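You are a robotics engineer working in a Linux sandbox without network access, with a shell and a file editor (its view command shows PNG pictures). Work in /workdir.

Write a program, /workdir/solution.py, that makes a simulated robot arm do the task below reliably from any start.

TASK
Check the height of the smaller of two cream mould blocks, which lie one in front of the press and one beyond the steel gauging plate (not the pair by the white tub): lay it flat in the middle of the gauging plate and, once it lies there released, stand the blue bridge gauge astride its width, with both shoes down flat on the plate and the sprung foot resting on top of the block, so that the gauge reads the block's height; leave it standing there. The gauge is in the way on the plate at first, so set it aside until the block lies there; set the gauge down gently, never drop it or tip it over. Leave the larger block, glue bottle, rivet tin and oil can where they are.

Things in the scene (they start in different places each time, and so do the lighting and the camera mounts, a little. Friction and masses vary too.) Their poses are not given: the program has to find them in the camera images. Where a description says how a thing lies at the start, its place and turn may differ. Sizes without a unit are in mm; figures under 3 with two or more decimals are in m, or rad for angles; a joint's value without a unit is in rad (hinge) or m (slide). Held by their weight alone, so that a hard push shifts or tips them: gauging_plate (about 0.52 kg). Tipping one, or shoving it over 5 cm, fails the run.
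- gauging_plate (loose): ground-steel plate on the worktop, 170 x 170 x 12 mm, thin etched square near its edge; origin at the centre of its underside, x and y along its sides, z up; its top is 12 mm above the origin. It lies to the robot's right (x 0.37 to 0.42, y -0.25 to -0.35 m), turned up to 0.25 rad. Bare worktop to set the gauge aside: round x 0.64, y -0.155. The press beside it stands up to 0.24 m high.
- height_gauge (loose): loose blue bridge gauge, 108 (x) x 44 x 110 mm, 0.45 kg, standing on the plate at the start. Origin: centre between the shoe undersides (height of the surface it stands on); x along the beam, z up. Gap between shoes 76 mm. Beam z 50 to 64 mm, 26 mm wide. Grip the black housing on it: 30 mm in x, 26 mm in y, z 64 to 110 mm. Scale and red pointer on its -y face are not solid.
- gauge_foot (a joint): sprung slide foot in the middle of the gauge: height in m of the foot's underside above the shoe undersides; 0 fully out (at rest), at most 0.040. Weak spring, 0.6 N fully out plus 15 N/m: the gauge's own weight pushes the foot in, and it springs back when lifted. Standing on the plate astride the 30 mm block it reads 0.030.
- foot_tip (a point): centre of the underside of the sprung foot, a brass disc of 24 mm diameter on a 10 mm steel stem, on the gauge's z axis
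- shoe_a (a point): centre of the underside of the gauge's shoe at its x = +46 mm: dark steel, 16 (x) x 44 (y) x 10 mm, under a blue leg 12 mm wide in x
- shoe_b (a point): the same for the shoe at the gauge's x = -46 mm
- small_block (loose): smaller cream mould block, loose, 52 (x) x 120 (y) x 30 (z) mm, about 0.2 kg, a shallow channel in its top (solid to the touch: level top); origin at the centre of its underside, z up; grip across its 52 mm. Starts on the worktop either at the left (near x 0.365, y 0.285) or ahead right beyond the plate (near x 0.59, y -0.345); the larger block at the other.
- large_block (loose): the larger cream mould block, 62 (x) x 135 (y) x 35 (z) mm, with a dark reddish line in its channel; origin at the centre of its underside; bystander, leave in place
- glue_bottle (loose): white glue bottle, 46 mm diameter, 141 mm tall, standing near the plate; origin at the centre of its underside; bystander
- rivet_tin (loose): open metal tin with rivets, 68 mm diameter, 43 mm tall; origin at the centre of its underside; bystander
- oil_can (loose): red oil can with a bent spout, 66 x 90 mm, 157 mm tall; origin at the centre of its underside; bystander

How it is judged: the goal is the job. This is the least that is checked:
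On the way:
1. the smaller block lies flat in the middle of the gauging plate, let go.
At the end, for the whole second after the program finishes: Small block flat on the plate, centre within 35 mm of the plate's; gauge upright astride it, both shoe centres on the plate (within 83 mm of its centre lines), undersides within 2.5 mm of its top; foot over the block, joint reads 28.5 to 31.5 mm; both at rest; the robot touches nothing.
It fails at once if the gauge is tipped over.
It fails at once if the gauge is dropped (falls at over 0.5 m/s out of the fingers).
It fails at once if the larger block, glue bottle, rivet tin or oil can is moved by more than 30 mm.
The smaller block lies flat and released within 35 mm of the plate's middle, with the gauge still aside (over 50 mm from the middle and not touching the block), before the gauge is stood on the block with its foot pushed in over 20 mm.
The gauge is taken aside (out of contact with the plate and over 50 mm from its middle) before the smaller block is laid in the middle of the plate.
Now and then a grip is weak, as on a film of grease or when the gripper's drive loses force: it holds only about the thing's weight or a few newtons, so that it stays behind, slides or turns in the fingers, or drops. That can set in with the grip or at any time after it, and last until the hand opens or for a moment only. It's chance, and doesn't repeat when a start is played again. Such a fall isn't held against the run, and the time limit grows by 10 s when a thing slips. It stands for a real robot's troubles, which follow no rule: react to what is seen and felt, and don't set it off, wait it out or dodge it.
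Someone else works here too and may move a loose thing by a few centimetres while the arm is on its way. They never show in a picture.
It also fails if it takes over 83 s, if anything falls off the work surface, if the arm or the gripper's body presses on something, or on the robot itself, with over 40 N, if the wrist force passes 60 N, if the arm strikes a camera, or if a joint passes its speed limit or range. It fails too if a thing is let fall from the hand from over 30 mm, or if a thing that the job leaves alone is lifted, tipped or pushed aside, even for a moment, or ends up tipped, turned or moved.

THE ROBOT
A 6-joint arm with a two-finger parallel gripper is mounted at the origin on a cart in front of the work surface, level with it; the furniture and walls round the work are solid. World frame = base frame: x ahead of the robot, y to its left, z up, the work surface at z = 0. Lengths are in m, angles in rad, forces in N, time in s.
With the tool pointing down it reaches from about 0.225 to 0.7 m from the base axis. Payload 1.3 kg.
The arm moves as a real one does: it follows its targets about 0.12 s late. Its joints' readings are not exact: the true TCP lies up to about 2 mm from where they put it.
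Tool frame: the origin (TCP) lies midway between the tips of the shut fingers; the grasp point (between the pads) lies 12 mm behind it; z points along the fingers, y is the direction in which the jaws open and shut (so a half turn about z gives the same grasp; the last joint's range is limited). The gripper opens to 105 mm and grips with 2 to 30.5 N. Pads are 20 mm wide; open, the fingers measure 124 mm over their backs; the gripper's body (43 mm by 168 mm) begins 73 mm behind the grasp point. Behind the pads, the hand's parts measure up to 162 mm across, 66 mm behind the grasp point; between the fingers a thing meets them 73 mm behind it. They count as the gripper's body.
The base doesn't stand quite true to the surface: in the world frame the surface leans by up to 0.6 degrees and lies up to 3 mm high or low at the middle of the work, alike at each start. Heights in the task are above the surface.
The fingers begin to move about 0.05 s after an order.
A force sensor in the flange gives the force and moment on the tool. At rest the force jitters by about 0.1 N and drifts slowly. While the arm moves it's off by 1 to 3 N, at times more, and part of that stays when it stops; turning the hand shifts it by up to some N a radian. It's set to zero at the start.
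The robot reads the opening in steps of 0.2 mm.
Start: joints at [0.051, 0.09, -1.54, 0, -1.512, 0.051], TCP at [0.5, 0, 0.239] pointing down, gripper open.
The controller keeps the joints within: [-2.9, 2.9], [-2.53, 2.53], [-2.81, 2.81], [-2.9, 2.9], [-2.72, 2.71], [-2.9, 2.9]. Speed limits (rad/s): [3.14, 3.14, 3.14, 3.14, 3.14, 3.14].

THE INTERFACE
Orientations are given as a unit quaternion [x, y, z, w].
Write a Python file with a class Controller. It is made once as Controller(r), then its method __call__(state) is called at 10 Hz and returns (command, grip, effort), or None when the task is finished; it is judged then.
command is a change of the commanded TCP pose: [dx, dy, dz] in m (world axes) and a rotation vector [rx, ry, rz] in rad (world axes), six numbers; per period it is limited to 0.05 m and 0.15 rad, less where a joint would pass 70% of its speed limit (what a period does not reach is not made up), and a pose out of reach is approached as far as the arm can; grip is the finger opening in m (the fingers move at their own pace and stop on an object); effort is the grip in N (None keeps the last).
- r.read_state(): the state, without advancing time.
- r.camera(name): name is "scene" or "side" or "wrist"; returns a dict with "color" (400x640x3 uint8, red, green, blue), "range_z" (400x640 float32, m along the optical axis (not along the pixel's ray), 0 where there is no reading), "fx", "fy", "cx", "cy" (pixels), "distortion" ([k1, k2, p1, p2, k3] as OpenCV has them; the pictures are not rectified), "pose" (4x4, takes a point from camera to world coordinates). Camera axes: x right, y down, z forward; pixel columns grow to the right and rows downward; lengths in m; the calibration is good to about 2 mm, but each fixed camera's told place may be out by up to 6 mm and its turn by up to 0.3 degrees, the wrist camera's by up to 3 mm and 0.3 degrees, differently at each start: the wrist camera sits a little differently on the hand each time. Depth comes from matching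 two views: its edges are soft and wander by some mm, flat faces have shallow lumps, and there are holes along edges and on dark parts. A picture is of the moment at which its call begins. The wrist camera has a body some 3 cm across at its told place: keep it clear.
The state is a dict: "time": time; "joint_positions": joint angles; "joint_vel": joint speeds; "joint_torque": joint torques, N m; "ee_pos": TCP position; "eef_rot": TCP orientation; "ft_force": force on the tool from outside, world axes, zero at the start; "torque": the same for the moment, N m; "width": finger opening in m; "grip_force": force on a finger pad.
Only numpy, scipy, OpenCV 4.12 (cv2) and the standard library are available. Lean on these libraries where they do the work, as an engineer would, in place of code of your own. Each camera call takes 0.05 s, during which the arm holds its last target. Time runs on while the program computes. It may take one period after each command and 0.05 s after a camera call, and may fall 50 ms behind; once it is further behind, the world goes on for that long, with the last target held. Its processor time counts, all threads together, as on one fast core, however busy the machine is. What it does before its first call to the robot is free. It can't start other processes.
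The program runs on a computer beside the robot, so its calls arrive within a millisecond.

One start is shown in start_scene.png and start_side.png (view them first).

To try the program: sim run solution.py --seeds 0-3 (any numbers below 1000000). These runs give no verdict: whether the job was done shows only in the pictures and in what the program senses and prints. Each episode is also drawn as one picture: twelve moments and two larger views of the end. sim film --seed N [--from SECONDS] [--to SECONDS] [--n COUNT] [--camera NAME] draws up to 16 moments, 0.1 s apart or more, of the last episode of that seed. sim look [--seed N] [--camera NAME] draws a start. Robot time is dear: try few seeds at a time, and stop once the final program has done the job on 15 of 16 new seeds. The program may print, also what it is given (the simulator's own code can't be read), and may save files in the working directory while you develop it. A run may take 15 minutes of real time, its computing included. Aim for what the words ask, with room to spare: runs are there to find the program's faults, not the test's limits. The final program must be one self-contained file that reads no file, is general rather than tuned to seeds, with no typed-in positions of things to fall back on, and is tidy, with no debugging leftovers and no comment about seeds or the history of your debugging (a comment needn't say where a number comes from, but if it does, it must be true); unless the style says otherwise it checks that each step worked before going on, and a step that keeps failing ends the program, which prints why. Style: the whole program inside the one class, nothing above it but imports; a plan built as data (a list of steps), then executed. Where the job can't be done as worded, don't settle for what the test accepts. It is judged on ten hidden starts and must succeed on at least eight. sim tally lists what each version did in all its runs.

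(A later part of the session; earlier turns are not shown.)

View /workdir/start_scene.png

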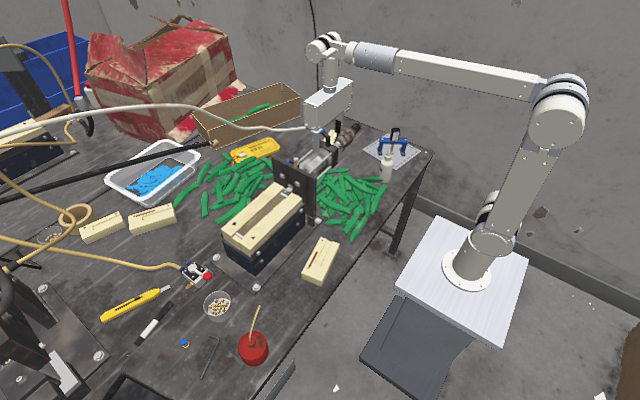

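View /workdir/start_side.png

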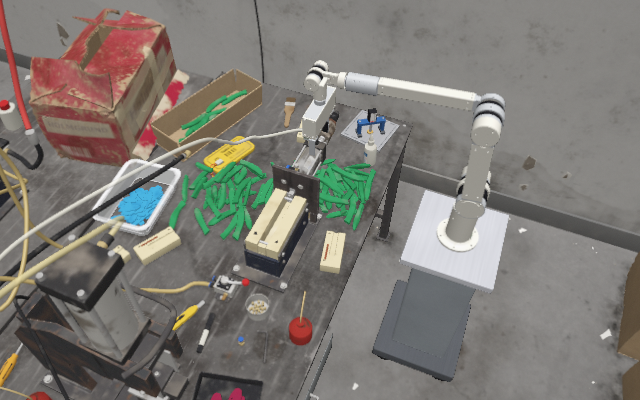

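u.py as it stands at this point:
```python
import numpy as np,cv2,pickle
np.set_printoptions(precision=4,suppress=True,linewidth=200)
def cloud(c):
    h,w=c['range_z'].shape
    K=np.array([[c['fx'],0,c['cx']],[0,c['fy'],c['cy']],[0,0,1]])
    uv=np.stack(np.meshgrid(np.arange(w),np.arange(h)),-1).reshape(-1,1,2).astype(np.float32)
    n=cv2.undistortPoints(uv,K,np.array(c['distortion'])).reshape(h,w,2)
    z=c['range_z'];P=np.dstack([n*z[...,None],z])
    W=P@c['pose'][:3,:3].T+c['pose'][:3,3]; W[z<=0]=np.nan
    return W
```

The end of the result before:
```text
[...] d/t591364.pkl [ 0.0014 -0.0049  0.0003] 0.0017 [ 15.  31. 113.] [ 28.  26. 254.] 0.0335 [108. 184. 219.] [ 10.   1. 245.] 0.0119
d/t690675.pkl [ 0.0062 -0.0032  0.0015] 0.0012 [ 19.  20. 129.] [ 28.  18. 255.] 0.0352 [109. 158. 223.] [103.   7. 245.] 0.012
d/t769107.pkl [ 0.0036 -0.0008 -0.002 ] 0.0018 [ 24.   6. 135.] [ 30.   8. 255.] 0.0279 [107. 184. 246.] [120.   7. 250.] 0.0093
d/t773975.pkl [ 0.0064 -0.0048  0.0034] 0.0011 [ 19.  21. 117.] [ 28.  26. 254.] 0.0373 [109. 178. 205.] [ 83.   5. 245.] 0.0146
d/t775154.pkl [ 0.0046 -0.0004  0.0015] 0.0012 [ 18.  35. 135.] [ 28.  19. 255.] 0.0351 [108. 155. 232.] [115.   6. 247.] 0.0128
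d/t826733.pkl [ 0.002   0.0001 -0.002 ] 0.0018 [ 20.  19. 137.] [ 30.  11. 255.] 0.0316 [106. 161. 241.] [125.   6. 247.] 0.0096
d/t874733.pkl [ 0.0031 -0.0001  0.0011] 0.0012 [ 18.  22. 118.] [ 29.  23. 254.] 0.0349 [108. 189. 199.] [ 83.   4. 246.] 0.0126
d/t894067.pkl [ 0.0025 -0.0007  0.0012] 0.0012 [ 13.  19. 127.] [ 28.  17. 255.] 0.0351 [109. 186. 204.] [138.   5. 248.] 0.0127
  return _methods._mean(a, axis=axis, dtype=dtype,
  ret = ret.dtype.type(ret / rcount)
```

```bash
cd /workdir; cat > solution.py <<'E'
from collections import Counter, namedtuple
from itertools import combinations, product

import cv2
import numpy as np
from scipy.spatial import ConvexHull
from scipy.spatial.transform import Rotation


class Controller:
    """Gauges the height of the smaller mould block on the gauging plate.

    The hand always points down, so a pose is (x, y, z, yaw); a thing's pose is that of the
    centre of its underside, with yaw along its long side. Things are found with the wrist
    camera, which also keeps a height map that grasps, placements and paths are planned on.
    Every action is a generator that yields one robot command per period.
    """

    class Failed(Exception):
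        """A step did not work; `resume` overrides the step that the plan goes back to."""

        def __init__(self, why, resume=None):
            super().__init__(why)
            self.resume = resume

    Step = namedtuple("Step", "name action args resume")
    # face: the level rectangle a thing is recognised by, face_z above its underside;
    # grip_z: height of the fingertips above the underside; slide: spare length to grip along.
    Thing = namedtuple("Thing", "size face face_z grip_z slide weight")
    THINGS = {
        "plate": Thing((0.170, 0.170, 0.012), (0.170, 0.170), 0.012, None, None, None),
        "block": Thing((0.120, 0.052, 0.030), (0.120, 0.052), 0.030, 0.007, 0.040, 2.0),
        "gauge": Thing((0.108, 0.044, 0.110), (0.104, 0.026), 0.064, 0.066, 0.0, 4.4),
    }

    PERIOD = 0.1
    TRIES = 4
    OPENING, EFFORT = 0.080, 30.0
    SPEED, CARRY_SPEED, NEAR_SPEED, TOUCH_SPEED = 0.32, 0.24, 0.08, 0.010
    TURN_SPEED, ELBOW_SPEED = 1.2, 1.5
    BUMP_FORCE = 12.0
    # Upper arm, forearm, and the TCP height at which the wrist is level with the shoulder.
    UPPER_ARM, FOREARM, SHOULDER_Z = 0.328, 0.470, -0.057
    MAX_STRETCH, MAX_TWIST = 0.778, 2.7
    # Boxes in the hand's frame (x from, x to, y from, y to, underside above the TCP):
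    # fingertips, finger roots, body, wrist, camera.
    HAND = (
        (-0.012, 0.012, -0.051, 0.051, 0.0),
        (-0.016, 0.016, -0.068, 0.068, 0.045),
        (-0.022, 0.022, -0.084, 0.084, 0.078),
        (-0.040, 0.050, -0.040, 0.040, 0.140),
        (0.045, 0.085, -0.010, 0.030, 0.127),
    )
    PATH_MARGIN, AMPLE_ROOM, LEAST_ROOM = 0.022, 0.030, 0.004

    CELL, MAP_CORNER, MAP_SHAPE = 0.003, np.array([0.12, -0.63]), (250, 440)
    # Hand poses that give a view beyond the plate, of the plate, and in front of the press.
    FAR_VIEW = (0.58, -0.26, 0.28, 0.0)
    PLATE_VIEWS = ((0.38, -0.32, 0.26, 0.0), (0.44, -0.38, 0.24, 0.0), (0.32, -0.28, 0.24, 0.0))
    LEFT_VIEW = (0.35, 0.31, 0.22, 0.0)
    OVER_PRESS = 0.28
    BARE_WORKTOP = np.array([0.64, -0.155])

    def __init__(self, r):
        cv2.setNumThreads(1)
        self.robot = r
        self.state = r.read_state()
        self.target = self.hand_pose()
        self.grip = self.OPENING
        self.heights = np.zeros(self.MAP_SHAPE, np.float32)
        self.shot = self.rays = self.cloud = self.hsv = self.worktop = None
        self.poses = {}
        self.held = self.held_offset = None

        step = self.Step
        self.plan = [
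            step("survey", self.survey, (), "survey"),
            step("lift gauge off plate", self.pick, ("gauge",), "lift gauge off plate"),
            step("set gauge aside", self.set_aside, (), "lift gauge off plate"),
            step("check gauge aside", self.check_aside, (), "lift gauge off plate"),
            step("pick block", self.pick, ("block",), "pick block"),
            step("lay block on plate", self.lay_block, (), "pick block"),
            step("check block", self.check_block, (), "pick block"),
            step("fetch gauge", self.pick, ("gauge",), "fetch gauge"),
            step("stand gauge astride", self.stand_astride, (), "fetch gauge"),
            step("check gauge astride", self.check_astride, (), "fetch gauge"),
        ]
        self.commands = self.execute()

    def __call__(self, state):
        self.state = state
        return next(self.commands, None)

    def execute(self):
        """Run the plan, going back after a failed step and giving up on one that keeps failing."""
        names = [step.name for step in self.plan]
        failures = Counter()
        index = 0
        while index < len(self.plan):
            step = self.plan[index]
            try:
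                yield from step.action(*step.args)
                self.say(f"{step.name}: done")
                index += 1
            except self.Failed as failure:
                self.say(f"{step.name}: {failure}")
                failures[step.name] += 1
                if failures[step.name] == self.TRIES:
                    self.say(f"giving up: '{step.name}' failed {self.TRIES} times")
                    return
                if failure.resume or not self.held:
                    index = names.index(failure.resume or step.resume)

    def say(self, text):
        print(f"{self.state['time']:5.1f} s  {text}")

    # ---------------------------------------------------------------- steps

    def survey(self):
        """Map the press and the right of the worktop, and find the plate and the gauge."""
        self.look()
        x, y, z, yaw = self.target
        yield from self.move([(x, y, max(z, self.OVER_PRESS), yaw), self.FAR_VIEW], self.SPEED)
        self.look()
        self.fit_worktop()
        self.detect("block")
        for view in self.PLATE_VIEWS:
            yield from self.travel(view)
            self.look()
            self.detect("plate")
            self.detect("gauge")
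            if {"plate", "gauge"} <= self.poses.keys():
                return
        raise self.Failed("cannot see both the plate and the gauge")

    def pick(self, name):
        """Grip a thing where a last close look shows it, and check that it comes along."""
        thing = self.THINGS[name]
        grasp = yield from self.approach(name)
        yield from self.move([self.at_height(grasp, self.target[2]), grasp], self.NEAR_SPEED)
        yield from self.set_fingers(0.0)
        if abs(self.state["width"] - thing.face[1]) > 0.004:
            width = self.state["width"]
            yield from self.let_go(name)
            raise self.Failed(f"the fingers shut to {width * 1000:.0f} mm, not on the {name}")
        self.held = name
        self.held_offset = self.relative(grasp, self.poses[name])[0]
        self.heights = self.map_without(name)
        yield from self.move([self.raised(grasp, 0.015)], self.NEAR_SPEED)
        if self.sag() > 0.005:
            yield from self.touch_down(grasp)
            yield from self.let_go(name)
            raise self.Failed(f"the {name} slipped as it was lifted")

    def set_aside(self):
        place = self.plan_aside()
        yield from self.travel(self.raised(place, 0.025))
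        yield from self.put_down(place)

    def check_aside(self):
        gauge = yield from self.find("gauge")
        if np.abs(self.relative(self.poses["plate"], gauge)[:2]).max() < 0.145:
            raise self.Failed("the gauge is not clear of the plate")

    def lay_block(self):
        for _ in range(self.TRIES):
            planned_for = self.poses["plate"]
            place = self.plan_laying()
            yield from self.travel(self.raised(place, 0.040))
            self.look()
            self.detect("plate")
            if self.apart(self.poses["plate"], planned_for) < 0.006:
                yield from self.put_down(place)
                return
        raise self.Failed("the plate keeps moving")

    def check_block(self):
        block = yield from self.find("block")
        self.detect("plate")
        off = self.apart(block, self.poses["plate"])
        if off > 0.020:
            raise self.Failed(f"the block lies {off * 1000:.0f} mm from the plate's middle")

    def stand_astride(self):
        place = self.plan_astride()
        for _ in range(self.TRIES):
            yield from self.travel(self.raised(place, 0.055))
            self.look()
            self.detect("plate")
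            block = self.detect("block")
            if block is None or self.apart(block, self.poses["plate"]) > 0.030:
                raise self.Failed("the block is no longer in the plate's middle", "set gauge aside")
            place = self.plan_astride()
            if self.lined_up(place):
                yield from self.put_down(place)
                return
        raise self.Failed("the block keeps moving")

    def check_astride(self):
        yield from self.move([self.raised(self.target, 0.04)], self.SPEED)
        gauge = yield from self.find("gauge")
        self.detect("plate")
        self.detect("block")
        across, along, _, turn = self.relative(gauge, self.poses["block"])
        if abs(across) > 0.012 or abs(along) > 0.040 or abs(np.cos(turn)) > 0.3:
            raise self.Failed("the gauge does not stand astride the block")
        if abs(gauge[2] - self.plate_top()) > 0.005:
            raise self.Failed("the gauge's shoes are not down on the plate")

    # ------------------------------------------------------------- handling

    def find(self, name):
        """Look for a thing from here, then round where it last was, then over the worktop."""
        views = [self.LEFT_VIEW, self.PLATE_VIEWS[0], self.FAR_VIEW]
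        if name in self.poses:
            last = self.poses[name]
            views.sort(key=lambda view: self.apart(view, last))
            views.insert(0, (*last[:2] * 0.9, 0.22, np.arctan2(last[1], last[0])))
        self.look()
        while self.detect(name) is None:
            if not views:
                raise self.Failed(f"cannot see the {name} the right way up anywhere")
            yield from self.travel(views.pop(0))
            self.look()
        return self.poses[name]

    def approach(self, name):
        """Hover just above a thing, following it if it was moved; returns the grasp pose."""
        if name not in self.poses:
            yield from self.find(name)
        grasp = self.plan_grasp(name)
        for _ in range(self.TRIES):
            yield from self.travel(self.at_height(grasp, self.hover_height(name)))
            yield from self.find(name)
            grasp = self.plan_grasp(name)
            if self.lined_up(grasp):
                return grasp
        raise self.Failed(f"the {name} keeps moving")

    def put_down(self, place):
        name = self.held
        above = min(place[2] + self.sag() + 0.006, self.target[2])
        yield from self.move([self.at_height(place, self.target[2]), self.at_height(place, above)],
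                             self.NEAR_SPEED)
        yield from self.touch_down(place)
        self.poses[name] = self.raised(self.shifted(place, self.held_offset),
                                       -self.THINGS[name].grip_z)
        yield from self.let_go(name)

    def touch_down(self, place):
        """Creep down until the surface bears the held thing."""
        weight = self.THINGS[self.held].weight
        hanging = self.state["ft_force"][2]
        while self.target[2] > place[2] - 0.008:
            if self.state["ft_force"][2] - hanging > weight + 0.5:
                return
            yield self.command(self.raised(self.target, -self.TOUCH_SPEED * self.PERIOD))

    def let_go(self, name):
        self.held = None
        yield from self.set_fingers(self.OPENING)
        yield from self.move([self.at_height(self.target, self.hover_height(name))],
                             2 * self.NEAR_SPEED)

    def set_fingers(self, opening):
        """Order an opening and wait until the fingers have stopped."""
        self.grip = opening
        yield self.command(self.target)
        for _ in range(30):
            width = self.state["width"]
            yield self.command(self.target)
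            if abs(self.state["width"] - width) < 0.0005:
                return

    def hover_height(self, name):
        return self.poses[name][2] + self.THINGS[name].size[2] + 0.022

    def plate_top(self):
        return self.poses["plate"][2] + self.THINGS["plate"].size[2]

    def lined_up(self, pose):
        return self.apart(pose, self.target) < 0.008 and abs(pose[3] - self.target[3]) < 0.1

    # --------------------------------------------------------------- motion

    def hand_pose(self):
        """The measured pose, its yaw unwrapped about the direction that the arm points in."""
        x_axis = Rotation.from_quat(self.state["eef_rot"]).apply([1, 0, 0])
        heading = self.state["joint_positions"][0]
        twist = (np.arctan2(x_axis[1], x_axis[0]) - heading + np.pi) % (2 * np.pi) - np.pi
        return np.r_[self.state["ee_pos"], heading + twist]

    def command(self, pose):
        change = pose - self.target
        self.target = pose
        return np.r_[change[:3], 0.0, 0.0, change[3]], self.grip, self.EFFORT

    def settle(self):
        for waited in range(10):
            if waited >= 2 and np.abs(self.state["joint_vel"]).max() < 0.03:
                break
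            yield self.command(self.target)
        error = np.abs(self.hand_pose() - self.target)
        if error[:3].max() > 0.004 or error[3] > 0.02:
            self.target = self.hand_pose()

    def move(self, waypoints, speed):
        """Follow straight lines with rounded corners, watching the wrist force and the grip."""
        corners = np.vstack([self.target, *waypoints])
        path = np.vstack([np.linspace(a, b, 8) for a, b in zip(corners, corners[1:])])
        elbow = np.arccos(np.clip(
            (self.stretch(path) ** 2 - self.UPPER_ARM ** 2 - self.FOREARM ** 2)
            / (2 * self.UPPER_ARM * self.FOREARM), -1, 1))
        legs = np.diff(path, axis=0)
        times = np.r_[0, np.cumsum(np.max([np.linalg.norm(legs[:, :3], axis=1) / speed,
                                           np.abs(legs[:, 3]) / self.TURN_SPEED,
                                           np.abs(np.diff(elbow)) / self.ELBOW_SPEED], axis=0))]
        force = self.state["ft_force"]
        for now in np.arange(self.PERIOD, times[-1] + 3 * self.PERIOD, self.PERIOD):
            window = now - self.PERIOD * np.arange(3)
            yield self.command(np.array([np.interp(window, times, axis).mean() for axis in path.T]))
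            if self.held and self.state["width"] < self.THINGS[self.held].face[1] - 0.008:
                yield from self.lose_hold()
            if np.linalg.norm(self.state["ft_force"] - force) > self.BUMP_FORCE:
                yield self.command(np.array([np.interp(now - 0.5, times, axis) for axis in path.T]))
                yield from self.settle()
                raise self.Failed("the hand met something")
        yield from self.settle()

    def lose_hold(self):
        name, self.held = self.held, None
        self.poses[name] = self.at_height(self.hand_pose(), self.poses[name][2])
        self.grip = self.OPENING
        yield from self.settle()
        yield from self.find(name)
        raise self.Failed(f"the {name} slipped out of the fingers")

    def travel(self, goal):
        yield from self.move(self.plan_path(np.asarray(goal)),
                             self.CARRY_SPEED if self.held else self.SPEED)

    # ------------------------------------------------------------- planning

    def plan_path(self, goal):
        """Of several arcs to the goal, each lifted clear of the map, take a short and low one."""
        size = 2 * round(self.PATH_MARGIN / self.CELL) + 1
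        disc = cv2.getStructuringElement(cv2.MORPH_ELLIPSE, (size, size))
        ground = cv2.dilate(self.heights, disc) + self.PATH_MARGIN
        boxes = self.boxes(self.held, self.held_offset)
        share = np.linspace(0, 1, 41)
        chord = goal[:2] - self.target[:2]
        options = []
        for bulge in np.linspace(-0.6, 0.6, 13):
            path = np.linspace(self.target, goal, len(share))
            path[:, :2] += np.outer(4 * share * (1 - share) * bulge, [-chord[1], chord[0]])
            for box in boxes:
                path[:, 2] = np.maximum(path[:, 2], ground[self.under(path, box)].max(1) - box[4])
            profile = np.vstack([np.c_[share, path[:, 2]], [(0, -1), (1, -1)]])
            crests = np.sort(ConvexHull(profile).vertices)[:-2]
            path[:, 2] = np.interp(share, share[crests], path[crests, 2])
            if self.reachable(path, slack=1.01).all():
                whole = np.vstack([self.target, path, goal])[:, :3]
                length = np.linalg.norm(np.diff(whole, axis=0), axis=1).sum()
                options.append((length + (2 * path[:, 2].max() if self.held else 0), path))
        if not options:
            raise self.Failed("no clear path within reach")
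        return [*min(options, key=lambda option: option[0])[1], goal]

    def plan_grasp(self, name):
        """A grasp across the thing's width, off its middle only as far as the hand needs room."""
        thing, pose = self.THINGS[name], self.poses[name]
        grasps = np.array([
            self.shifted(pose, along) + [0, 0, thing.grip_z, half_turns * np.pi]
            for along in np.arange(-thing.slide, thing.slide + 0.001, 0.005)
            for half_turns in range(-2, 3)])
        room = self.room(grasps, self.HAND, pose[2], self.map_without(name))
        return self.choose(grasps, room, 0.4 * self.apart(grasps, pose), f"grip the {name}")

    def plan_aside(self):
        """A free spot on the bare worktop that leaves the plate and the block to be got at."""
        z = self.worktop @ [*self.BARE_WORKTOP, 1]
        spread = np.linspace(-0.075, 0.075, 11)
        places = np.array(list(product(self.BARE_WORKTOP[0] + spread, self.BARE_WORKTOP[1] + spread,
                                       [z + self.THINGS["gauge"].grip_z], np.arange(-3, 3, 0.25))))
        cost = 0.1 * self.apart(places, self.BARE_WORKTOP)
        if "block" in self.poses:
            cost += 0.3 * np.maximum(0.15 - self.apart(places, self.poses["block"]), 0)
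        room = self.room(places, self.boxes("gauge", self.held_offset), z, self.heights)
        return self.choose(places, room, cost, "set the gauge aside")

    def plan_laying(self):
        """Turn the block on the plate so that there is room for it now and for the gauge later."""
        plate, top = self.poses["plate"], self.plate_top()
        nudges = (-0.008, 0.0, 0.008)
        blocks = self.at_height(plate, top) + np.array(
            list(product(nudges, nudges, [0], np.radians(np.arange(-360, 360, 7.5)))))
        places = self.raised(self.shifted(blocks, -self.held_offset), self.THINGS["block"].grip_z)
        now = self.room(places, self.boxes("block", self.held_offset), top, self.heights)
        later = np.zeros(len(blocks))
        for turn in np.pi * np.arange(-1.5, 2):
            astride = blocks + [0, 0, self.THINGS["gauge"].grip_z, turn]
            room = self.room(astride, self.boxes("gauge", 0.0), top, self.heights)
            later = np.maximum(later, room * self.reachable(astride))
        askew = np.abs(np.sin(2 * (blocks[:, 3] - plate[3])))
        cost = 0.7 * self.apart(blocks, plate) + 0.003 * askew
        return self.choose(places, np.minimum(now, later), cost, "lay the block on the plate")

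    def plan_astride(self):
        block, top = self.poses["block"], self.plate_top()
        middle = self.at_height(block, top + self.THINGS["gauge"].grip_z)
        gauges = np.array([self.shifted(middle, along) + [0, 0, 0, turn]
                           for along in np.linspace(-0.02, 0.02, 9)
                           for turn in np.pi * np.arange(-2.5, 3)])
        places = self.shifted(gauges, -self.held_offset)
        room = self.room(places, self.boxes("gauge", self.held_offset), top,
                         self.map_without("block"))
        return self.choose(places, room, 0.7 * self.apart(gauges, block), "stand the gauge")

    def choose(self, poses, room, cost, purpose):
        """The reachable pose that best trades room against its cost and the turn needed."""
        usable = self.reachable(poses) & (room >= self.LEAST_ROOM)
        if not usable.any():
            raise self.Failed(f"no room within reach to {purpose}")
        cramped = np.maximum(self.AMPLE_ROOM - room, 0) ** 2 / self.AMPLE_ROOM
        total = cramped + cost + 0.002 * np.abs(poses[:, 3] - self.target[3])
        return poses[np.argmin(np.where(usable, total, np.inf))]

    def room(self, poses, boxes, surface, heights):
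        """Sideways distance from the boxes to anything in their way, for poses at one height."""
        room = np.full(len(poses), np.inf)
        for box in boxes:
            level = max(poses[0, 2] + box[4] - 0.012, surface + 0.008)
            free = cv2.distanceTransform((heights < level).astype(np.uint8), cv2.DIST_L2, 5)
            room = np.minimum(room, free[self.under(poses, box)].min(1) * self.CELL)
        return room

    def boxes(self, held, offset):
        """The hand's boxes, and that of the thing it holds `offset` along its x axis."""
        if held is None:
            return self.HAND
        thing = self.THINGS[held]
        x, y = thing.size[0] / 2, thing.size[1] / 2
        return (*self.HAND, (offset - x, offset + x, -y, y, -thing.grip_z))

    def under(self, poses, box):
        """Map indices of a grid of points under a box, one row of them per pose."""
        x, y = (np.linspace(low, high, int((high - low) / 0.011) + 2)
                for low, high in (box[:2], box[2:4]))
        points = (np.outer(np.exp(1j * poses[:, 3]), x[:, None] + 1j * y)
                  + (poses[:, 0] + 1j * poses[:, 1])[:, None])
        return self.cells(points.real, points.imag)

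    def stretch(self, poses):
        return np.linalg.norm(poses[:, :3] - [0, 0, self.SHOULDER_Z], axis=1)

    def reachable(self, poses, slack=1.0):
        twist = poses[:, 3] - np.arctan2(poses[:, 1], poses[:, 0])
        return ((self.stretch(poses) < self.MAX_STRETCH * slack)
                & (np.abs(twist) < self.MAX_TWIST * slack)
                & (poses[:, 0] > 0.28 / slack) & (np.abs(poses[:, 1]) < 0.48 * slack))

    # ----------------------------------------------------------- perception

    def look(self):
        """Take a wrist picture as a cloud of world points; with an empty hand, map it too."""
        shot = self.shot = self.robot.camera("wrist")
        depth = cv2.medianBlur(shot["range_z"], 3)
        if self.rays is None:
            pixels = np.indices(depth.shape, np.float32)[::-1].reshape(2, -1).T
            matrix = np.array([[shot["fx"], 0, shot["cx"]], [0, shot["fy"], shot["cy"]], [0, 0, 1]])
            rays = cv2.undistortPoints(pixels[:, None].copy(), matrix, np.array(shot["distortion"]))
            self.rays = cv2.convertPointsToHomogeneous(rays).reshape(*depth.shape, 3)
        millimetres = (np.minimum(depth, 2) * 1000).astype(np.int16)
        depth[cv2.filterSpeckles(millimetres, 0, 25, 3)[0] == 0] = np.nan
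        self.cloud = cv2.transform(self.rays * depth[..., None], shot["pose"][:3])
        self.hsv = cv2.cvtColor(shot["color"], cv2.COLOR_RGB2HSV)
        if not self.held:
            self.update_map(depth)

    def update_map(self, depth):
        """Clear what the camera now sees through, then add what it sees, save for the hand."""
        nearest = cv2.erode(np.where(np.isnan(depth), np.inf, depth), np.ones((7, 7), np.uint8))
        tall = np.argwhere(self.heights > 0.02)
        tops = np.c_[(tall + 0.5) * self.CELL + self.MAP_CORNER, self.heights[tuple(tall.T)]]
        pixels, distance, in_view = self.project(tops)
        gone = in_view & (nearest[pixels] > distance + 0.012) & (nearest[pixels] < 3)
        self.heights[tuple(tall[gone].T)] = 0

        hand = self.hand_pose()
        to_hand = Rotation.from_euler("z", -hand[3]).as_matrix()
        local = cv2.transform(self.cloud, np.c_[to_hand, -to_hand @ hand[:3]])
        own = cv2.inRange(local, (-0.03, -0.095, -0.008), (0.04, 0.095, 0.2))
        own = cv2.dilate(own, np.ones((15, 15), np.uint8))
        x, y, z = self.cloud[(own == 0) & (depth < nearest + 0.02) & (self.cloud[..., 2] > 0.006)].T
        np.maximum.at(self.heights, self.cells(x, y), z)

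    def map_without(self, name):
        thing, pose = self.THINGS[name], self.poses[name]
        centre = (pose[:2] - self.MAP_CORNER) / self.CELL
        size = (np.array(thing.size[:2]) + 0.018) / self.CELL
        outline = cv2.boxPoints((centre, size, np.degrees(pose[3])))[:, ::-1].astype(np.int32)
        inside = cv2.fillConvexPoly(np.zeros(self.MAP_SHAPE, np.uint8), outline, 1) > 0
        own = inside & (self.heights < pose[2] + thing.size[2] + 0.012)
        return np.where(own, np.float32(pose[2]), self.heights)

    def cells(self, x, y):
        return tuple(np.clip(((value - corner) / self.CELL).astype(int), 0, count - 1)
                     for value, corner, count in zip((x, y), self.MAP_CORNER, self.MAP_SHAPE))

    def project(self, points):
        """Pixel indices and depths of world points in the last picture, and which are in view."""
        shot = self.shot
        x, y, z = np.einsum("ni,ij->jn", points - shot["pose"][:3, 3], shot["pose"][:3, :3])
        z = np.maximum(z, 1e-3)
        scale = (1 + shot["distortion"][0] * np.minimum((x * x + y * y) / (z * z), 3)) / z
        pixels = np.rint([y * scale * shot["fy"] + shot["cy"], x * scale * shot["fx"] + shot["cx"]])
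        inside = np.clip(pixels, 0, np.array(shot["range_z"].shape)[:, None] - 1)
        return tuple(inside.astype(int)), z, (inside == pixels).all(0)

    def fit_worktop(self):
        """Fit the plane z = a x + b y + c to the worktop in the last picture."""
        points = self.cloud[::4, ::4].reshape(-1, 3)
        points = points[np.abs(points[:, 2]) < 0.02]
        if len(points) < 500:
            raise self.Failed("cannot see the worktop")
        terms = np.c_[points[:, :2], np.ones(len(points))]
        self.worktop = np.array([0, 0, np.median(points[:, 2])])
        for band in (0.006, 0.004, 0.003):
            near = np.abs(terms @ self.worktop - points[:, 2]) < band
            self.worktop = np.linalg.lstsq(terms[near], points[near, 2], rcond=None)[0]

    def face_points(self, name):
        """Points with the colour and about the height of a thing's face."""
        a, b, c = self.worktop
        rise = cv2.transform(self.cloud, np.array([[-a, -b, 1, -c - self.THINGS[name].face_z]]))
        low, high, most_rise = {"plate": ((0, 0, 60), (180, 90, 255), 0.005),
                                "block": ((0, 0, 130), (180, 130, 255), 0.020),
                                "gauge": ((98, 110, 40), (122, 255, 255), 0.020)}[name]
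        coloured = cv2.inRange(self.hsv, low, high) > 0
        return self.cloud[coloured & (rise > -0.006) & (rise < most_rise)]

    def detect(self, name):
        """Find a thing as one to three level patches that together outline its face."""
        thing = self.THINGS[name]
        points = self.face_points(name)
        cells = self.cells(points[:, 0], points[:, 1])
        seen = np.zeros(self.MAP_SHAPE, np.uint8)
        seen[cells] = 1
        seen = cv2.morphologyEx(seen, cv2.MORPH_OPEN, np.ones((3, 3), np.uint8))
        _, labels, stats, _ = cv2.connectedComponentsWithStats(seen, connectivity=4)
        labels = labels[cells]
        patches = []
        for label in 1 + np.argsort(-stats[1:, cv2.CC_STAT_AREA])[:6]:
            patch = points[labels == label]
            level = np.quantile(patch[:, 2], 0.6, method="nearest")
            top = patch[np.abs(patch[:, 2] - level) < 0.004]
            patches.append((cv2.convexHull(top[:, :2].copy()), level, len(top)))

        best, least_misfit = None, 0.008
        for group in (group for count in (1, 2, 3) for group in combinations(patches, count)):
            hulls, levels, counts = zip(*group)
            centre, sides, angle = cv2.minAreaRect(np.vstack(hulls))
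            misfit = np.abs(np.subtract(sorted(sides, reverse=True), thing.face)).max()
            if misfit < least_misfit and np.ptp(levels) < 0.005:
                yaw = np.radians(angle if sides[0] > sides[1] else angle - 90)
                best = np.array([*centre, np.average(levels, weights=counts) - thing.face_z, yaw])
                least_misfit = misfit
        if best is not None:
            self.poses[name] = best
        return best

    def sag(self):
        """How far the held thing's face has sunk in the fingers, at its lowest."""
        thing = self.THINGS[self.held]
        self.look()
        face = self.raised(self.hand_pose(), thing.face_z - thing.grip_z)
        spots = (0.030,) if self.held == "gauge" else (-0.048, 0.048)
        sags = [0.0]
        for spot in spots:
            probes = np.array([self.shifted(face, self.held_offset + spot + step)[:3]
                               for step in np.linspace(-0.004, 0.004, 9)])
            levels = self.cloud[self.project(probes)[0]][:, 2]
            if np.isfinite(levels).any():
                sags.append(face[2] - np.nanmedian(levels))
        return max(sags)

    # ------------------------------------------------------------- geometry

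    @staticmethod
    def raised(poses, rise):
        return poses + np.array([0, 0, rise, 0])

    @staticmethod
    def at_height(pose, z):
        return np.array([pose[0], pose[1], z, pose[3]])

    @staticmethod
    def shifted(poses, along):
        """Poses moved along their own x axes."""
        yaw = poses[..., 3]
        return poses + along * np.stack([np.cos(yaw), np.sin(yaw), 0 * yaw, 0 * yaw], axis=-1)

    @staticmethod
    def apart(poses, other):
        return np.linalg.norm(np.asarray(poses)[..., :2] - other[:2], axis=-1)

    @staticmethod
    def relative(frame, pose):
        change = pose - frame
        return np.r_[Rotation.from_euler("z", -frame[3]).apply(change[:3]), change[3]]
E
cat > devtail.py <<'E'

import pickle, time
Base=Controller
class Controller(Base):
    def __init__(s,r):
        np.set_printoptions(precision=4,suppress=True,linewidth=200)
        s.log=[];s.shots=[];s.key=None
        super().__init__(r)
    def __call__(s,st):
        out=super().__call__(st)
        s.log.append(np.r_[st['time'],s.hand_pose(),s.target,st['ft_force'],st['torque'],st['width'],st['grip_force'],bool(s.held)])
        if s.key: 
            with open(f'/workdir/d/r{s.key}.log','ab') as f: f.write(s.log[-1].tobytes())
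        if out is None:
            np.save(f'/workdir/d/r{s.key}_H.npy',s.heights)
            if len(s.poses)==3: print('END block/plate',s.relative(s.poses['plate'],s.poses['block']),'block/gauge',s.relative(s.poses['gauge'],s.poses['block']))
        return out
    def look(s):
        t=time.process_time();super().look();s.lt=time.process_time()-t
        if not s.key: s.key='%d'%(time.time()*1000%1e8);print('key',s.key)
        with open(f'/workdir/d/r{s.key}.pkl','ab') as f: pickle.dump((s.state,s.shot,s.held),f)
    def detect(s,n):
        o=super().detect(n); V and s.say(f'   det {n} {o} look {s.lt:.3f}'); return o
    def sag(s):
        o=super().sag(); (V or o>.003) and s.say(f'   sag {o:.4f} F {s.state["ft_force"]}'); return o
    def choose(s,p,room,c,pur):
        o=super().choose(p,room,c,pur); r=room[np.argmin(abs(p-o).sum(1))]
        (V or r<.015) and s.say(f'   {pur} {o} room {r:.3f}'); return o
    def touch_down(s,p):
        yield from super().touch_down(p); d=s.state["ee_pos"][2]-p[2]
        (V or abs(d)>.003) and s.say(f'   touch dz {d:.4f} F {s.state["ft_force"]}')
    def say(s,t):
        if V or not t.endswith(': done') or 'check gauge astride' in t: super().say(t)
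E
cat > dev.sh <<'E'
(cat solution.py; echo "V=$1"; cat devtail.py) > dev.py; sim run dev.py --seeds $2 | sed 's/(forces smoothed.*limit)//' | grep -v printed:
E
cat > off.py <<'E'
from u import *
import glob,time
from solution import Controller
T=[]
for f in sorted(glob.glob('d/t*.pkl')):
  o,log=pickle.load(open(f,'rb'))
  class R:
    def read_state(s): return o[2][0]
    def camera(s,n): return s.c
  r=R();c=Controller(r);print(f)
  for i in(2,3,4):
    c.state,r.c=o[i];c.target=c.hand_pose();t=time.time();c.look();t1=time.time()
    if i==3:c.fit_worktop()
    if i>2: print('  ',[c.detect(n) for n in('plate','gauge','block')],round(t1-t,3),round(time.time()-t1,3))
  T.append(cv2.applyColorMap(np.clip(c.heights[::-1,::-1]/.3*255,0,255).astype(np.uint8),cv2.COLORMAP_TURBO))
  ch=c.choose
  def choose(p,room,k,pur):
    q=ch(p,room,k,pur);print('     ',pur,q,room[np.argmin(abs(p-q).sum(1))].round(3),round(time.time()-t,2));return q
  c.choose=choose
  try:
    t=time.time();c.target=c.plan_grasp('gauge');c.heights=c.map_without('gauge');c.held='gauge';c.held_offset=0
    a=c.plan_aside();print('      maxz',np.array(c.plan_path(a))[:,2].max().round(3))
    if 'block' in c.poses: g=c.plan_grasp('block');c.held_offset=c.relative(g,c.poses['block'])[0];print('      off',c.held_offset)
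    t=time.time();c.plan_laying()
  except Exception as e: print('ERR',repr(e))
cv2.imwrite('d/map.png',np.vstack([np.hstack(T[i:i+3]) for i in range(0,12,3)]))
E
python3 off.py
```

View /workdir/d/map.png

```text
d/t530802.pkl
   [array([ 0.4009, -0.362 ,  0.0028,  1.5451]), array([ 0.4063, -0.3723,  0.0145,  1.263 ]), array([ 0.6282, -0.3366,  0.0027, -1.3404])] 0.009 0.01
   [array([ 0.3998, -0.364 ,  0.0023,  1.549 ]), array([ 0.4062, -0.3716,  0.014 ,  1.2625]), array([ 0.6166, -0.3377,  0.0019, -1.5202])] 0.009 0.006
      grip the gauge [ 0.4062 -0.3716  0.08    1.2625] 0.083 0.0
      set the gauge aside [ 0.64   -0.155   0.0685  0.5   ] 0.027 0.03
      maxz 0.138
      grip the block [ 0.6145 -0.2977  0.0089  1.6214] 0.018 0.04
      off -0.04
      lay the block on the plate [ 0.3954 -0.3242  0.0213  1.6799] 0.021 0.04
d/t566377.pkl
   [array([ 0.4071, -0.3669,  0.0022, -0.1097]), array([ 0.4166, -0.3513,  0.0136, -1.1136]), array([ 0.5912, -0.275 ,  0.0019, -1.2843])] 0.01 0.009
   [array([ 0.406 , -0.3679,  0.0021, -0.0996]), array([ 0.4161, -0.3513,  0.0137, -1.116 ]), array([ 0.5911, -0.2749,  0.0017, -1.2729])] 0.009 0.006
      grip the gauge [ 0.4161 -0.3513  0.0797 -1.116 ] 0.053 0.0
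      set the gauge aside [ 0.67   -0.14    0.0678 -2.    ] 0.029 0.03
      maxz 0.122
      grip the block [ 0.5999 -0.3036  0.0087 -1.2729] 0.024 0.05
      off -0.029999999999999954
      lay the block on the plate [ 0.3918 -0.3944  0.0211 -2.0631] 0.028 0.04
d/t587184.pkl
   [array([ 0.3937, -0.3242,  0.0006,  1.3584]), None, array([ 0.5835, -0.2648,  0.0002, -1.4585])] 0.01 0.007
   [array([ 0.3912, -0.3242,  0.0001,  1.3429]), array([ 0.3816, -0.3125,  0.0119, -0.272 ]), array([ 0.5827, -0.2634, -0.0002, -1.4431])] 0.01 0.006
      grip the gauge [ 0.3816 -0.3125  0.0779 -0.272 ] 0.074 0.0
      set the gauge aside [ 0.67  -0.14   0.066  0.5  ] 0.029 0.03
      maxz 0.12
      grip the block [ 0.5871 -0.2981  0.0068 -1.4431] 0.006 0.04
      off -0.034999999999999934
      lay the block on the plate [ 0.3833 -0.3583  0.0191 -1.7987] 0.035 0.04
d/t587485.pkl
   [array([ 0.4519, -0.3582, -0.0013, -0.1765]), None, None] 0.01 0.008
   [array([ 0.4511, -0.3588, -0.0011, -0.1733]), array([ 0.4546, -0.355 ,  0.0108,  0.5297]), None] 0.008 0.006
      grip the gauge [ 0.4546 -0.355   0.0768  0.5297] 0.08 0.0
      set the gauge aside [ 0.64   -0.155   0.0652  0.5   ] 0.025 0.03
      maxz 0.136
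      lay the block on the plate [ 0.4511 -0.3588  0.0179 -0.1733] 0.038 0.04
d/t591364.pkl
   [array([ 0.489 , -0.3067,  0.    , -0.0634]), None, None] 0.009 0.008
   [array([ 0.4895, -0.3054, -0.0004,  1.5029]), array([ 0.4762, -0.2929,  0.0113,  1.4617]), None] 0.009 0.006
      grip the gauge [ 0.4762 -0.2929  0.0773  1.4617] 0.015 0.0
      set the gauge aside [ 0.64   -0.155   0.0652  0.5   ] 0.023 0.03
      maxz 0.253
      lay the block on the plate [ 0.4815 -0.3134  0.0186  0.063 ] 0.012 0.04
d/t690675.pkl
   [array([ 0.3846, -0.3157,  0.0003, -1.5471]), None, None] 0.009 0.008
   [array([ 0.3837, -0.3149,  0.0009, -1.5493]), array([ 0.397 , -0.303 ,  0.0128,  0.3864]), None] 0.01 0.006
      grip the gauge [ 0.397  -0.303   0.0788  0.3864] 0.052 0.0
      set the gauge aside [ 0.64   -0.155   0.0674  0.5   ] 0.025 0.03
      maxz 0.141
      lay the block on the plate [ 0.3837 -0.3149  0.0199  0.0215] 0.042 0.04
d/t769107.pkl
   [None, None, None] 0.01 0.007
   [array([ 0.3803, -0.2791, -0.0027,  1.5555]), array([ 0.3639, -0.2853,  0.0093, -0.0719]), array([ 0.5179, -0.3881, -0.002 ,  0.95  ])] 0.009 0.006
      grip the gauge [ 0.3639 -0.2853  0.0753 -0.0719] 0.036 0.0
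      set the gauge aside [ 0.655  -0.17    0.0637  0.    ] 0.028 0.03
      maxz 0.122
      grip the block [ 0.5208 -0.384   0.005   0.95  ] 0.008 0.04
      off -0.004999999999999992
      lay the block on the plate [ 0.3802 -0.2841  0.0163 -1.5861] 0.024 0.04
d/t773975.pkl
   [None, array([ 0.4038, -0.3871,  0.0142, -0.5273]), None] 0.01 0.008
   [array([ 0.4088, -0.3681,  0.0032, -0.2591]), array([ 0.4023, -0.3879,  0.015 , -0.4963]), None] 0.01 0.006
      grip the gauge [ 0.4023 -0.3879  0.081  -0.4963] 0.086 0.0
      set the gauge aside [ 0.67   -0.185   0.0692 -0.5   ] 0.032 0.02
      maxz 0.128
      lay the block on the plate [ 0.4088 -0.3681  0.0222 -0.2591] 0.072 0.04
d/t775154.pkl
   [array([ 0.4297, -0.362 ,  0.0009, -0.1568]), array([ 0.4474, -0.3597,  0.0126,  1.2898]), array([ 0.3722,  0.2022, -0.0007, -1.0509])] 0.009 0.008
   [array([ 0.4304, -0.3636,  0.0012,  1.4247]), array([ 0.4463, -0.3617,  0.013 ,  1.2944]), None] 0.01 0.006
      grip the gauge [ 0.4463 -0.3617  0.079   1.2944] 0.099 0.0
      set the gauge aside [ 0.64   -0.155   0.0677  0.5   ] 0.026 0.03
      maxz 0.137
      grip the block [0.3722 0.2022 0.0063 2.0906] 0.022 0.04
      off -2.4088916209922672e-17
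      lay the block on the plate [ 0.4304 -0.3636  0.0202  1.4247] 0.059 0.04
d/t826733.pkl
   [array([ 0.4417, -0.3269, -0.0024, -0.2155]), array([ 0.4567, -0.3315,  0.0096,  0.0923]), None] 0.009 0.009
   [array([ 0.442 , -0.3255, -0.0025, -0.2051]), array([ 0.4562, -0.331 ,  0.0095,  0.1006]), None] 0.009 0.006
      grip the gauge [ 0.4562 -0.331   0.0755  0.1006] 0.045 0.0
      set the gauge aside [ 0.655  -0.155   0.0637  0.25  ] 0.028 0.02
      maxz 0.136
      lay the block on the plate [ 0.442  -0.3255  0.0165 -0.2051] 0.033 0.04
d/t874733.pkl
   [array([ 0.4393, -0.3324,  0.0008, -1.4038]), None, None] 0.009 0.007
   [array([ 0.4395, -0.3325,  0.001 , -1.4022]), array([ 0.4241, -0.3107,  0.0129,  0.0076]), None] 0.009 0.006
      grip the gauge [ 0.4241 -0.3107  0.0789  0.0076] 0.069 0.0
      set the gauge aside [ 0.655  -0.155   0.0672  0.25  ] 0.028 0.02
      maxz 0.141
      lay the block on the plate [ 0.4395 -0.3325  0.02    0.2995] 0.022 0.04
d/t894067.pkl
   [array([ 0.3889, -0.3156,  0.0008,  0.1609]), None, None] 0.009 0.007
   [array([ 0.3875, -0.3153,  0.0008,  0.1625]), array([ 0.3694, -0.2945,  0.0129, -0.344 ]), None] 0.009 0.006
      grip the gauge [ 0.3694 -0.2945  0.0789 -0.344 ] 0.065 0.0
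      set the gauge aside [ 0.655  -0.155   0.0672  0.5   ] 0.028 0.02
      maxz 0.14
      lay the block on the plate [ 0.3875 -0.3153  0.0198  0.1625] 0.052 0.04
```

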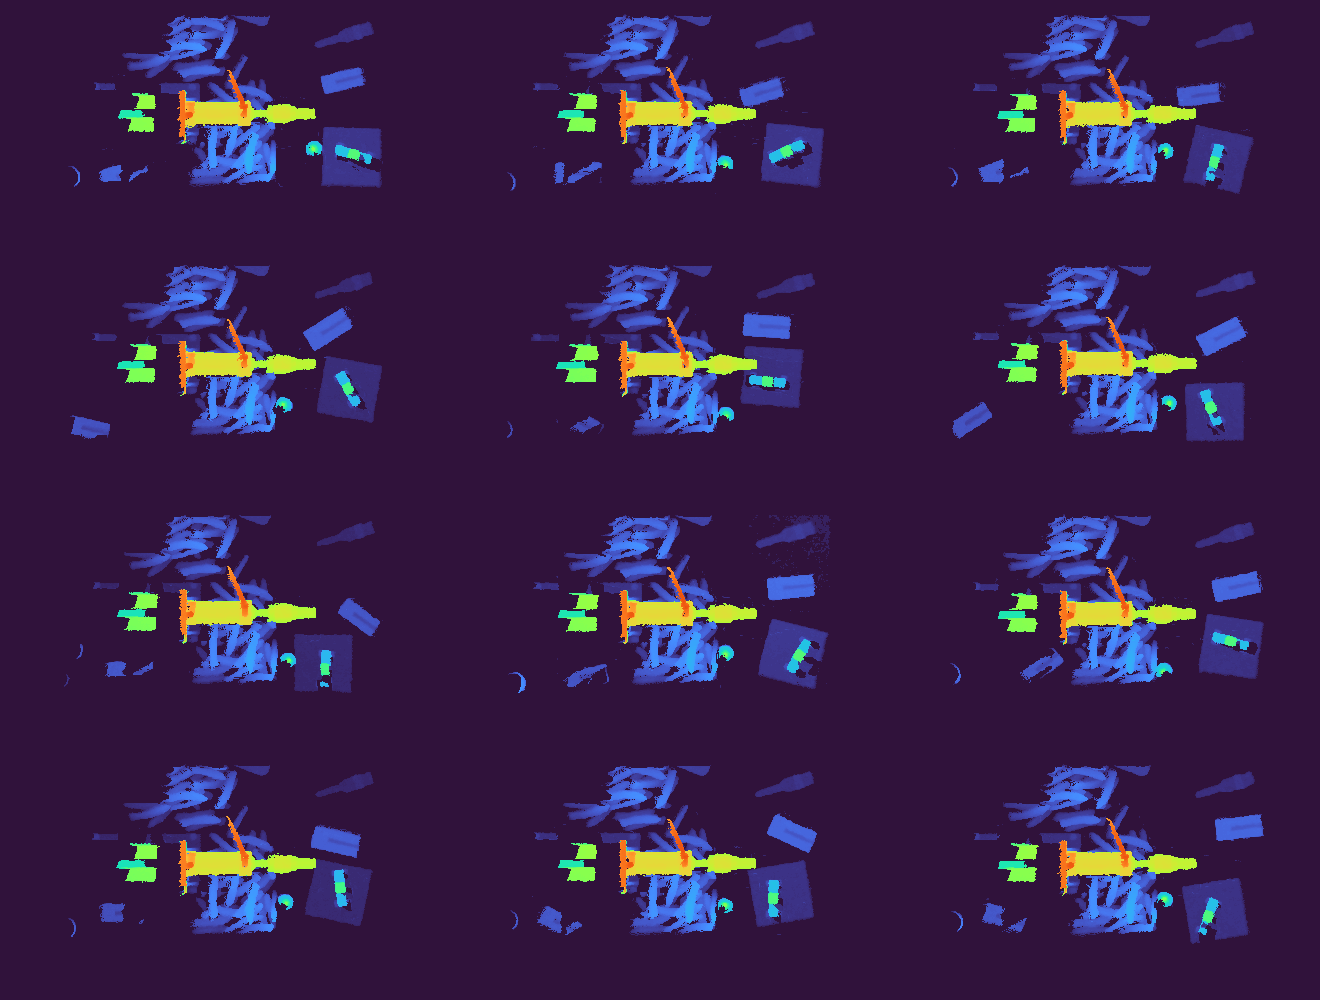

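```bash
cd /workdir; cat > p1.py <<'E'
s=open('solution.py').read()
def rep(a,b,n=1):
    global s
    assert s.count(a)>=1,a
    s=s.replace(a,b)
rep('''    # grip_z: height of the fingertips above the underside; slide: spare length to grip along.
    Thing = namedtuple("Thing", "size face face_z grip_z slide weight")''','''    # grips: fingertip heights above the underside, best first; slide: spare length to grip along.
    Thing = namedtuple("Thing", "size face face_z grips slide weight")
    # A thing in the hand: its centre lies `along` the hand's x, its underside `below` the TCP.
    Hold = namedtuple("Hold", "name along below")''')
rep("0.007, 0.040, 2.0","(0.007, 0.018), 0.040, 2.0");rep("0.066, 0.0, 4.4","(0.066,), 0.0, 4.4");rep("None, None, None)","(), None, None)")
rep('''underside above the TCP):
    # fingertips,''','''underside above the TCP less
    # a margin): fingertips,''')
rep('''        (-0.012, 0.012, -0.051, 0.051, 0.0),
        (-0.016, 0.016, -0.068, 0.068, 0.045),
        (-0.022, 0.022, -0.084, 0.084, 0.078),
        (-0.040, 0.050, -0.040, 0.040, 0.140),
        (0.045, 0.085, -0.010, 0.030, 0.127),''','''        (-0.011, 0.011, -0.048, 0.048, -0.002),
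        (-0.016, 0.016, -0.066, 0.066, 0.040),
        (-0.022, 0.022, -0.084, 0.084, 0.068),
        (-0.035, 0.045, -0.035, 0.035, 0.140),
        (0.045, 0.085, -0.010, 0.030, 0.117),''')
rep("0.080, 30.0","0.076, 30.0")
rep("self.held = self.held_offset = None","self.held = None")
rep('''        self.held = name
        self.held_offset = self.relative(grasp, self.poses[name])[0]
''','''        along, _, above, _ = self.relative(grasp, self.poses[name])
        self.held = self.Hold(name, along, -above)
''')
rep("        name = self.held\n","        name, along, below = self.held\n")
rep('''self.raised(self.shifted(place, self.held_offset),
                                       -self.THINGS[name].grip_z)''',"self.raised(self.shifted(place, along), -below)")
rep("self.THINGS[self.held]","self.THINGS[self.held.name]")
rep("name, self.held = self.held, None","name, self.held = self.held.name, None")
rep("self.boxes(self.held, self.held_offset)","self.boxes(self.held)")
rep('self.boxes("gauge", self.held_offset)',"self.boxes(self.held)");rep('self.boxes("block", self.held_offset)',"self.boxes(self.held)")
rep('self.boxes("gauge", 0.0)',"self.boxes(gauge)")
rep('''        later = np.zeros(len(blocks))
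''','''        later = np.zeros(len(blocks))
        gauge = self.Hold("gauge", 0.0, self.THINGS["gauge"].grips[0])
''')
rep('[0, 0, self.THINGS["gauge"].grip_z, turn]',"[0, 0, gauge.below, turn]")
rep('self.THINGS["gauge"].grip_z',"self.held.below");rep('self.THINGS["block"].grip_z',"self.held.below")
rep('''        grasps = np.array([
            self.shifted(pose, along) + [0, 0, thing.grip_z, half_turns * np.pi]
            for along in np.arange(-thing.slide, thing.slide + 0.001, 0.005)
            for half_turns in range(-2, 3)])
        room = self.room(grasps, self.HAND, pose[2], self.map_without(name))
        return self.choose(grasps, room, 0.4 * self.apart(grasps, pose), f"grip the {name}")
''','''        spots = np.array([self.shifted(pose, along) + [0, 0, 0, turn]
                          for along in np.arange(-thing.slide, thing.slide + 0.001, 0.005)
                          for turn in np.pi * np.arange(-2, 3)])
        layers = [self.raised(spots, z) for z in thing.grips]
        others = self.map_without(name)
        room = np.hstack([self.room(layer, self.HAND, pose[2], others) for layer in layers])
        grasps = np.vstack(layers)
        cost = 0.4 * self.apart(grasps, pose) + grasps[:, 2]
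        return self.choose(grasps, room, cost, f"grip the {name}")
''')
rep('''    def boxes(self, held, offset):
        """The hand's boxes, and that of the thing it holds `offset` along its x axis."""''','''    def boxes(self, held):
        """The hand's boxes, and that of the thing it holds."""''')
rep("self.THINGS[held]","self.THINGS[held.name]")
rep("(offset - x, offset + x, -y, y, -thing.grip_z)","(held.along - x, held.along + x, -y, y, -held.below)")
rep("thing.face_z - thing.grip_z","thing.face_z - self.held.below");rep('self.held == "gauge"','self.held.name == "gauge"')
rep("self.held_offset","self.held.along")
rep("box[4] - 0.012, surface","box[4], surface")
rep("0.022, 0.030, 0.004","0.021, 0.025, 0.004")
rep("+ 0.018) / self.CELL","+ 0.032) / self.CELL")
rep('''top,
                         self.map_without("block"))''','top, self.map_without("block"))')
rep('''            centre, sides, angle = cv2.minAreaRect(np.vstack(hulls))
            misfit = np.abs(np.subtract(sorted(sides, reverse=True), thing.face)).max()
            if misfit < least_misfit and np.ptp(levels) < 0.005:
''','''            outline = cv2.convexHull(np.vstack(hulls))
            centre, sides, angle = box = cv2.minAreaRect(outline)
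            misfit = np.abs(np.subtract(sorted(sides, reverse=True), thing.face)).max()
            if misfit >= least_misfit or np.ptp(levels) > 0.005:
                continue
            _, _, in_view = self.project(np.c_[cv2.boxPoints(box), np.full(4, levels[0])])
            if in_view.all() and cv2.contourArea(outline) > 0.85 * np.prod(sides):
''')
rep("None, 0.008","None, 0.007")
open('solution.py','w').write(s)
s=open('off.py').read()
rep("c.held='gauge';c.held_offset=0","c.held=c.Hold('gauge',0,.066)")
rep("    if 'block' in c.poses: g=c.plan_grasp('block');c.held_offset=c.relative(g,c.poses['block'])[0];print('      off',c.held_offset)","    c.held=c.Hold('block',0,.007)\n    if 'block' in c.poses: g=c.plan_grasp('block');q=c.relative(g,c.poses['block']);c.held=c.Hold('block',q[0],-q[2]);print('      off',q)")
open('off.py','w').write(s)
E
python3 p1.py; python3 off.py | grep -v -e maxz -e 'the gauge'; sh dev.sh 1 0-0
```

```text
d/t530802.pkl
   [None, array([ 0.4063, -0.3723,  0.0145,  1.263 ]), array([ 0.6282, -0.3366,  0.0027, -1.3404])] 0.009 0.01
   [array([ 0.3998, -0.364 ,  0.0023,  1.549 ]), array([ 0.4062, -0.3716,  0.014 ,  1.2625]), None] 0.008 0.005
      grip the block [ 0.6282 -0.3366  0.0097  1.8012] 0.038 0.04
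      off [ 0.      0.     -0.007  -3.1416]
      lay the block on the plate [ 0.3998 -0.364   0.0213  1.549 ] 0.027 0.04
d/t566377.pkl
   [array([ 0.4071, -0.3669,  0.0022, -0.1097]), array([ 0.4166, -0.3513,  0.0136, -1.1136]), array([ 0.5912, -0.275 ,  0.0019, -1.2843])] 0.01 0.008
   [array([ 0.406 , -0.3679,  0.0021, -0.0996]), array([ 0.4161, -0.3513,  0.0137, -1.116 ]), array([ 0.5911, -0.2749,  0.0017, -1.2729])] 0.009 0.006
      grip the block [ 0.597  -0.2941  0.0087 -1.2729] 0.021 0.04
      off [-0.02  -0.    -0.007  0.   ]
      lay the block on the plate [ 0.4092 -0.3877  0.0211 -1.4086] 0.022 0.04
d/t587184.pkl
   [array([ 0.3937, -0.3242,  0.0006,  1.3584]), None, array([ 0.5835, -0.2648,  0.0002, -1.4585])] 0.009 0.007
   [array([ 0.3912, -0.3242,  0.0001,  1.3429]), array([ 0.3816, -0.3125,  0.0119, -0.272 ]), array([ 0.5827, -0.2634, -0.0002, -1.4431])] 0.009 0.006
      grip the block [ 0.5878 -0.3031  0.0068 -1.4431] 0.016 0.04
      off [-0.04  -0.    -0.007  0.   ]
      lay the block on the plate [ 0.4265 -0.343   0.0191 -0.4897] 0.024 0.04
d/t587485.pkl
   [array([ 0.4519, -0.3582, -0.0013, -0.1765]), None, None] 0.008 0.008
   [array([ 0.4511, -0.3588, -0.0011, -0.1733]), array([ 0.4546, -0.355 ,  0.0108,  0.5297]), None] 0.008 0.006
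      lay the block on the plate [ 0.4511 -0.3588  0.0179 -0.1733] 0.038 0.04
d/t591364.pkl
   [array([ 0.489 , -0.3067, -0.    , -0.0634]), None, None] 0.009 0.008
   [array([ 0.4895, -0.3054, -0.0004,  1.5029]), array([ 0.4762, -0.2929,  0.0113,  1.4617]), None] 0.008 0.006
      lay the block on the plate [ 0.4815 -0.3134  0.0186  1.7647] 0.013 0.04
d/t690675.pkl
   [array([ 0.3846, -0.3157,  0.0003, -1.5471]), None, None] 0.009 0.008
   [array([ 0.3837, -0.3149,  0.0009, -1.5493]), array([ 0.397 , -0.303 ,  0.0128,  0.3864]), None] 0.008 0.006
      lay the block on the plate [ 0.3837 -0.3149  0.0199  0.0215] 0.042 0.04
d/t769107.pkl
   [None, None, None] 0.008 0.007
   [array([ 0.3803, -0.2791, -0.0027,  1.5555]), array([ 0.3639, -0.2853,  0.0093, -0.0719]), array([ 0.5179, -0.3881, -0.002 ,  0.95  ])] 0.009 0.006
      grip the block [ 0.5179 -0.3881  0.005   0.95  ] 0.011 0.04
      off [ 0.     0.    -0.007  0.   ]
      lay the block on the plate [ 0.3803 -0.2791  0.0163 -1.5861] 0.024 0.04
d/t773975.pkl
   [None, array([ 0.4038, -0.3871,  0.0142, -0.5273]), None] 0.009 0.007
   [array([ 0.4088, -0.3681,  0.0032, -0.2591]), array([ 0.4023, -0.3879,  0.015 , -0.4963]), None] 0.008 0.006
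      lay the block on the plate [ 0.4088 -0.3681  0.0222 -0.2591] 0.072 0.04
d/t775154.pkl
   [array([ 0.4297, -0.362 ,  0.0009, -0.1568]), array([ 0.4474, -0.3597,  0.0126,  1.2898]), None] 0.01 0.009
   [array([ 0.4304, -0.3636,  0.0012,  1.4247]), array([ 0.4463, -0.3617,  0.013 ,  1.2944]), None] 0.009 0.007
      lay the block on the plate [ 0.4304 -0.3636  0.0202  1.4247] 0.059 0.04
d/t826733.pkl
   [array([ 0.4417, -0.3269, -0.0024, -0.2155]), None, None] 0.009 0.008
   [array([ 0.442 , -0.3255, -0.0025, -0.2051]), array([ 0.4562, -0.331 ,  0.0095,  0.1006]), None] 0.01 0.006
      lay the block on the plate [ 0.442  -0.3255  0.0165 -0.2051] 0.033 0.04
d/t874733.pkl
   [array([ 0.4393, -0.3324,  0.0008, -1.4038]), None, None] 0.011 0.008
   [array([ 0.4395, -0.3325,  0.001 , -1.4022]), array([ 0.4241, -0.3107,  0.0129,  0.0076]), None] 0.01 0.007
      lay the block on the plate [ 0.4395 -0.3325  0.02    0.2995] 0.022 0.04
d/t894067.pkl
   [array([ 0.3889, -0.3156,  0.0008,  0.1609]), None, None] 0.009 0.008
   [array([ 0.3875, -0.3153,  0.0008,  0.1625]), array([ 0.3694, -0.2945,  0.0129, -0.344 ]), None] 0.009 0.006
      lay the block on the plate [ 0.3875 -0.3153  0.0198  0.1625] 0.052 0.04
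seed 0: stopped at 6.35 s: the program stopped with an error, or used up its computing time (6.35 s)
  peaks : {'wrist_N': 5.71, 'joint_speed': 0.39}
    Traceback (most recent call last):
      File "/workdir/dev.py", line 629, in __call__
        out=super().__call__(st)
      File "/workdir/dev.py", line 94, in __call__
        return next(self.commands, None)
      File "/workdir/dev.py", line 104, in execute
        yield from step.action(*step.args)
      File "/workdir/dev.py", line 152, in pick
        if self.sag() > 0.005:
           ~~~~~~~~^^
      File "/workdir/dev.py", line 644, in sag
        o=super().sag(); (V or o>.003) and s.say(f'   sag {o:.4f} F {s.state["ft_force"]}'); return o
      File "/workdir/dev.py", line 583, in sag
        self.look()
        ~~~~~~~~~^^
      File "/workdir/dev.py", line 640, in look
        with open(f'/workdir/d/r{s.key}.pkl','ab') as f: pickle.dump((s.state,s.shot,s.held),f)
                                                         ~~~~~~~~~~~^^^^^^^^^^^^^^^^^^^^^^^^^^^
    _pickle.PicklingError: Can't pickle <class 'program.Hold'>: attribute lookup Hold on program failed
    key 88433636
      1.4 s     det block None look 0.013
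      2.6 s     det plate [ 0.406  -0.3404  0.0005 -1.5594] look 0.014
      2.6 s     det gauge [ 0.4172 -0.3386  0.0123 -0.8321] look 0.014
      2.6 s  survey: done
      2.6 s     grip the gauge [ 0.4172 -0.3386  0.0783 -0.8321] room 0.046
      3.9 s     det gauge [ 0.4171 -0.3372  0.0127 -0.8376] look 0.013
      3.9 s     grip the gauge [ 0.4171 -0.3372  0.0787 -0.8376] room 0.042
seed 0 drawn, picture: /workdir/pics/film_18_0.png
1 run
```

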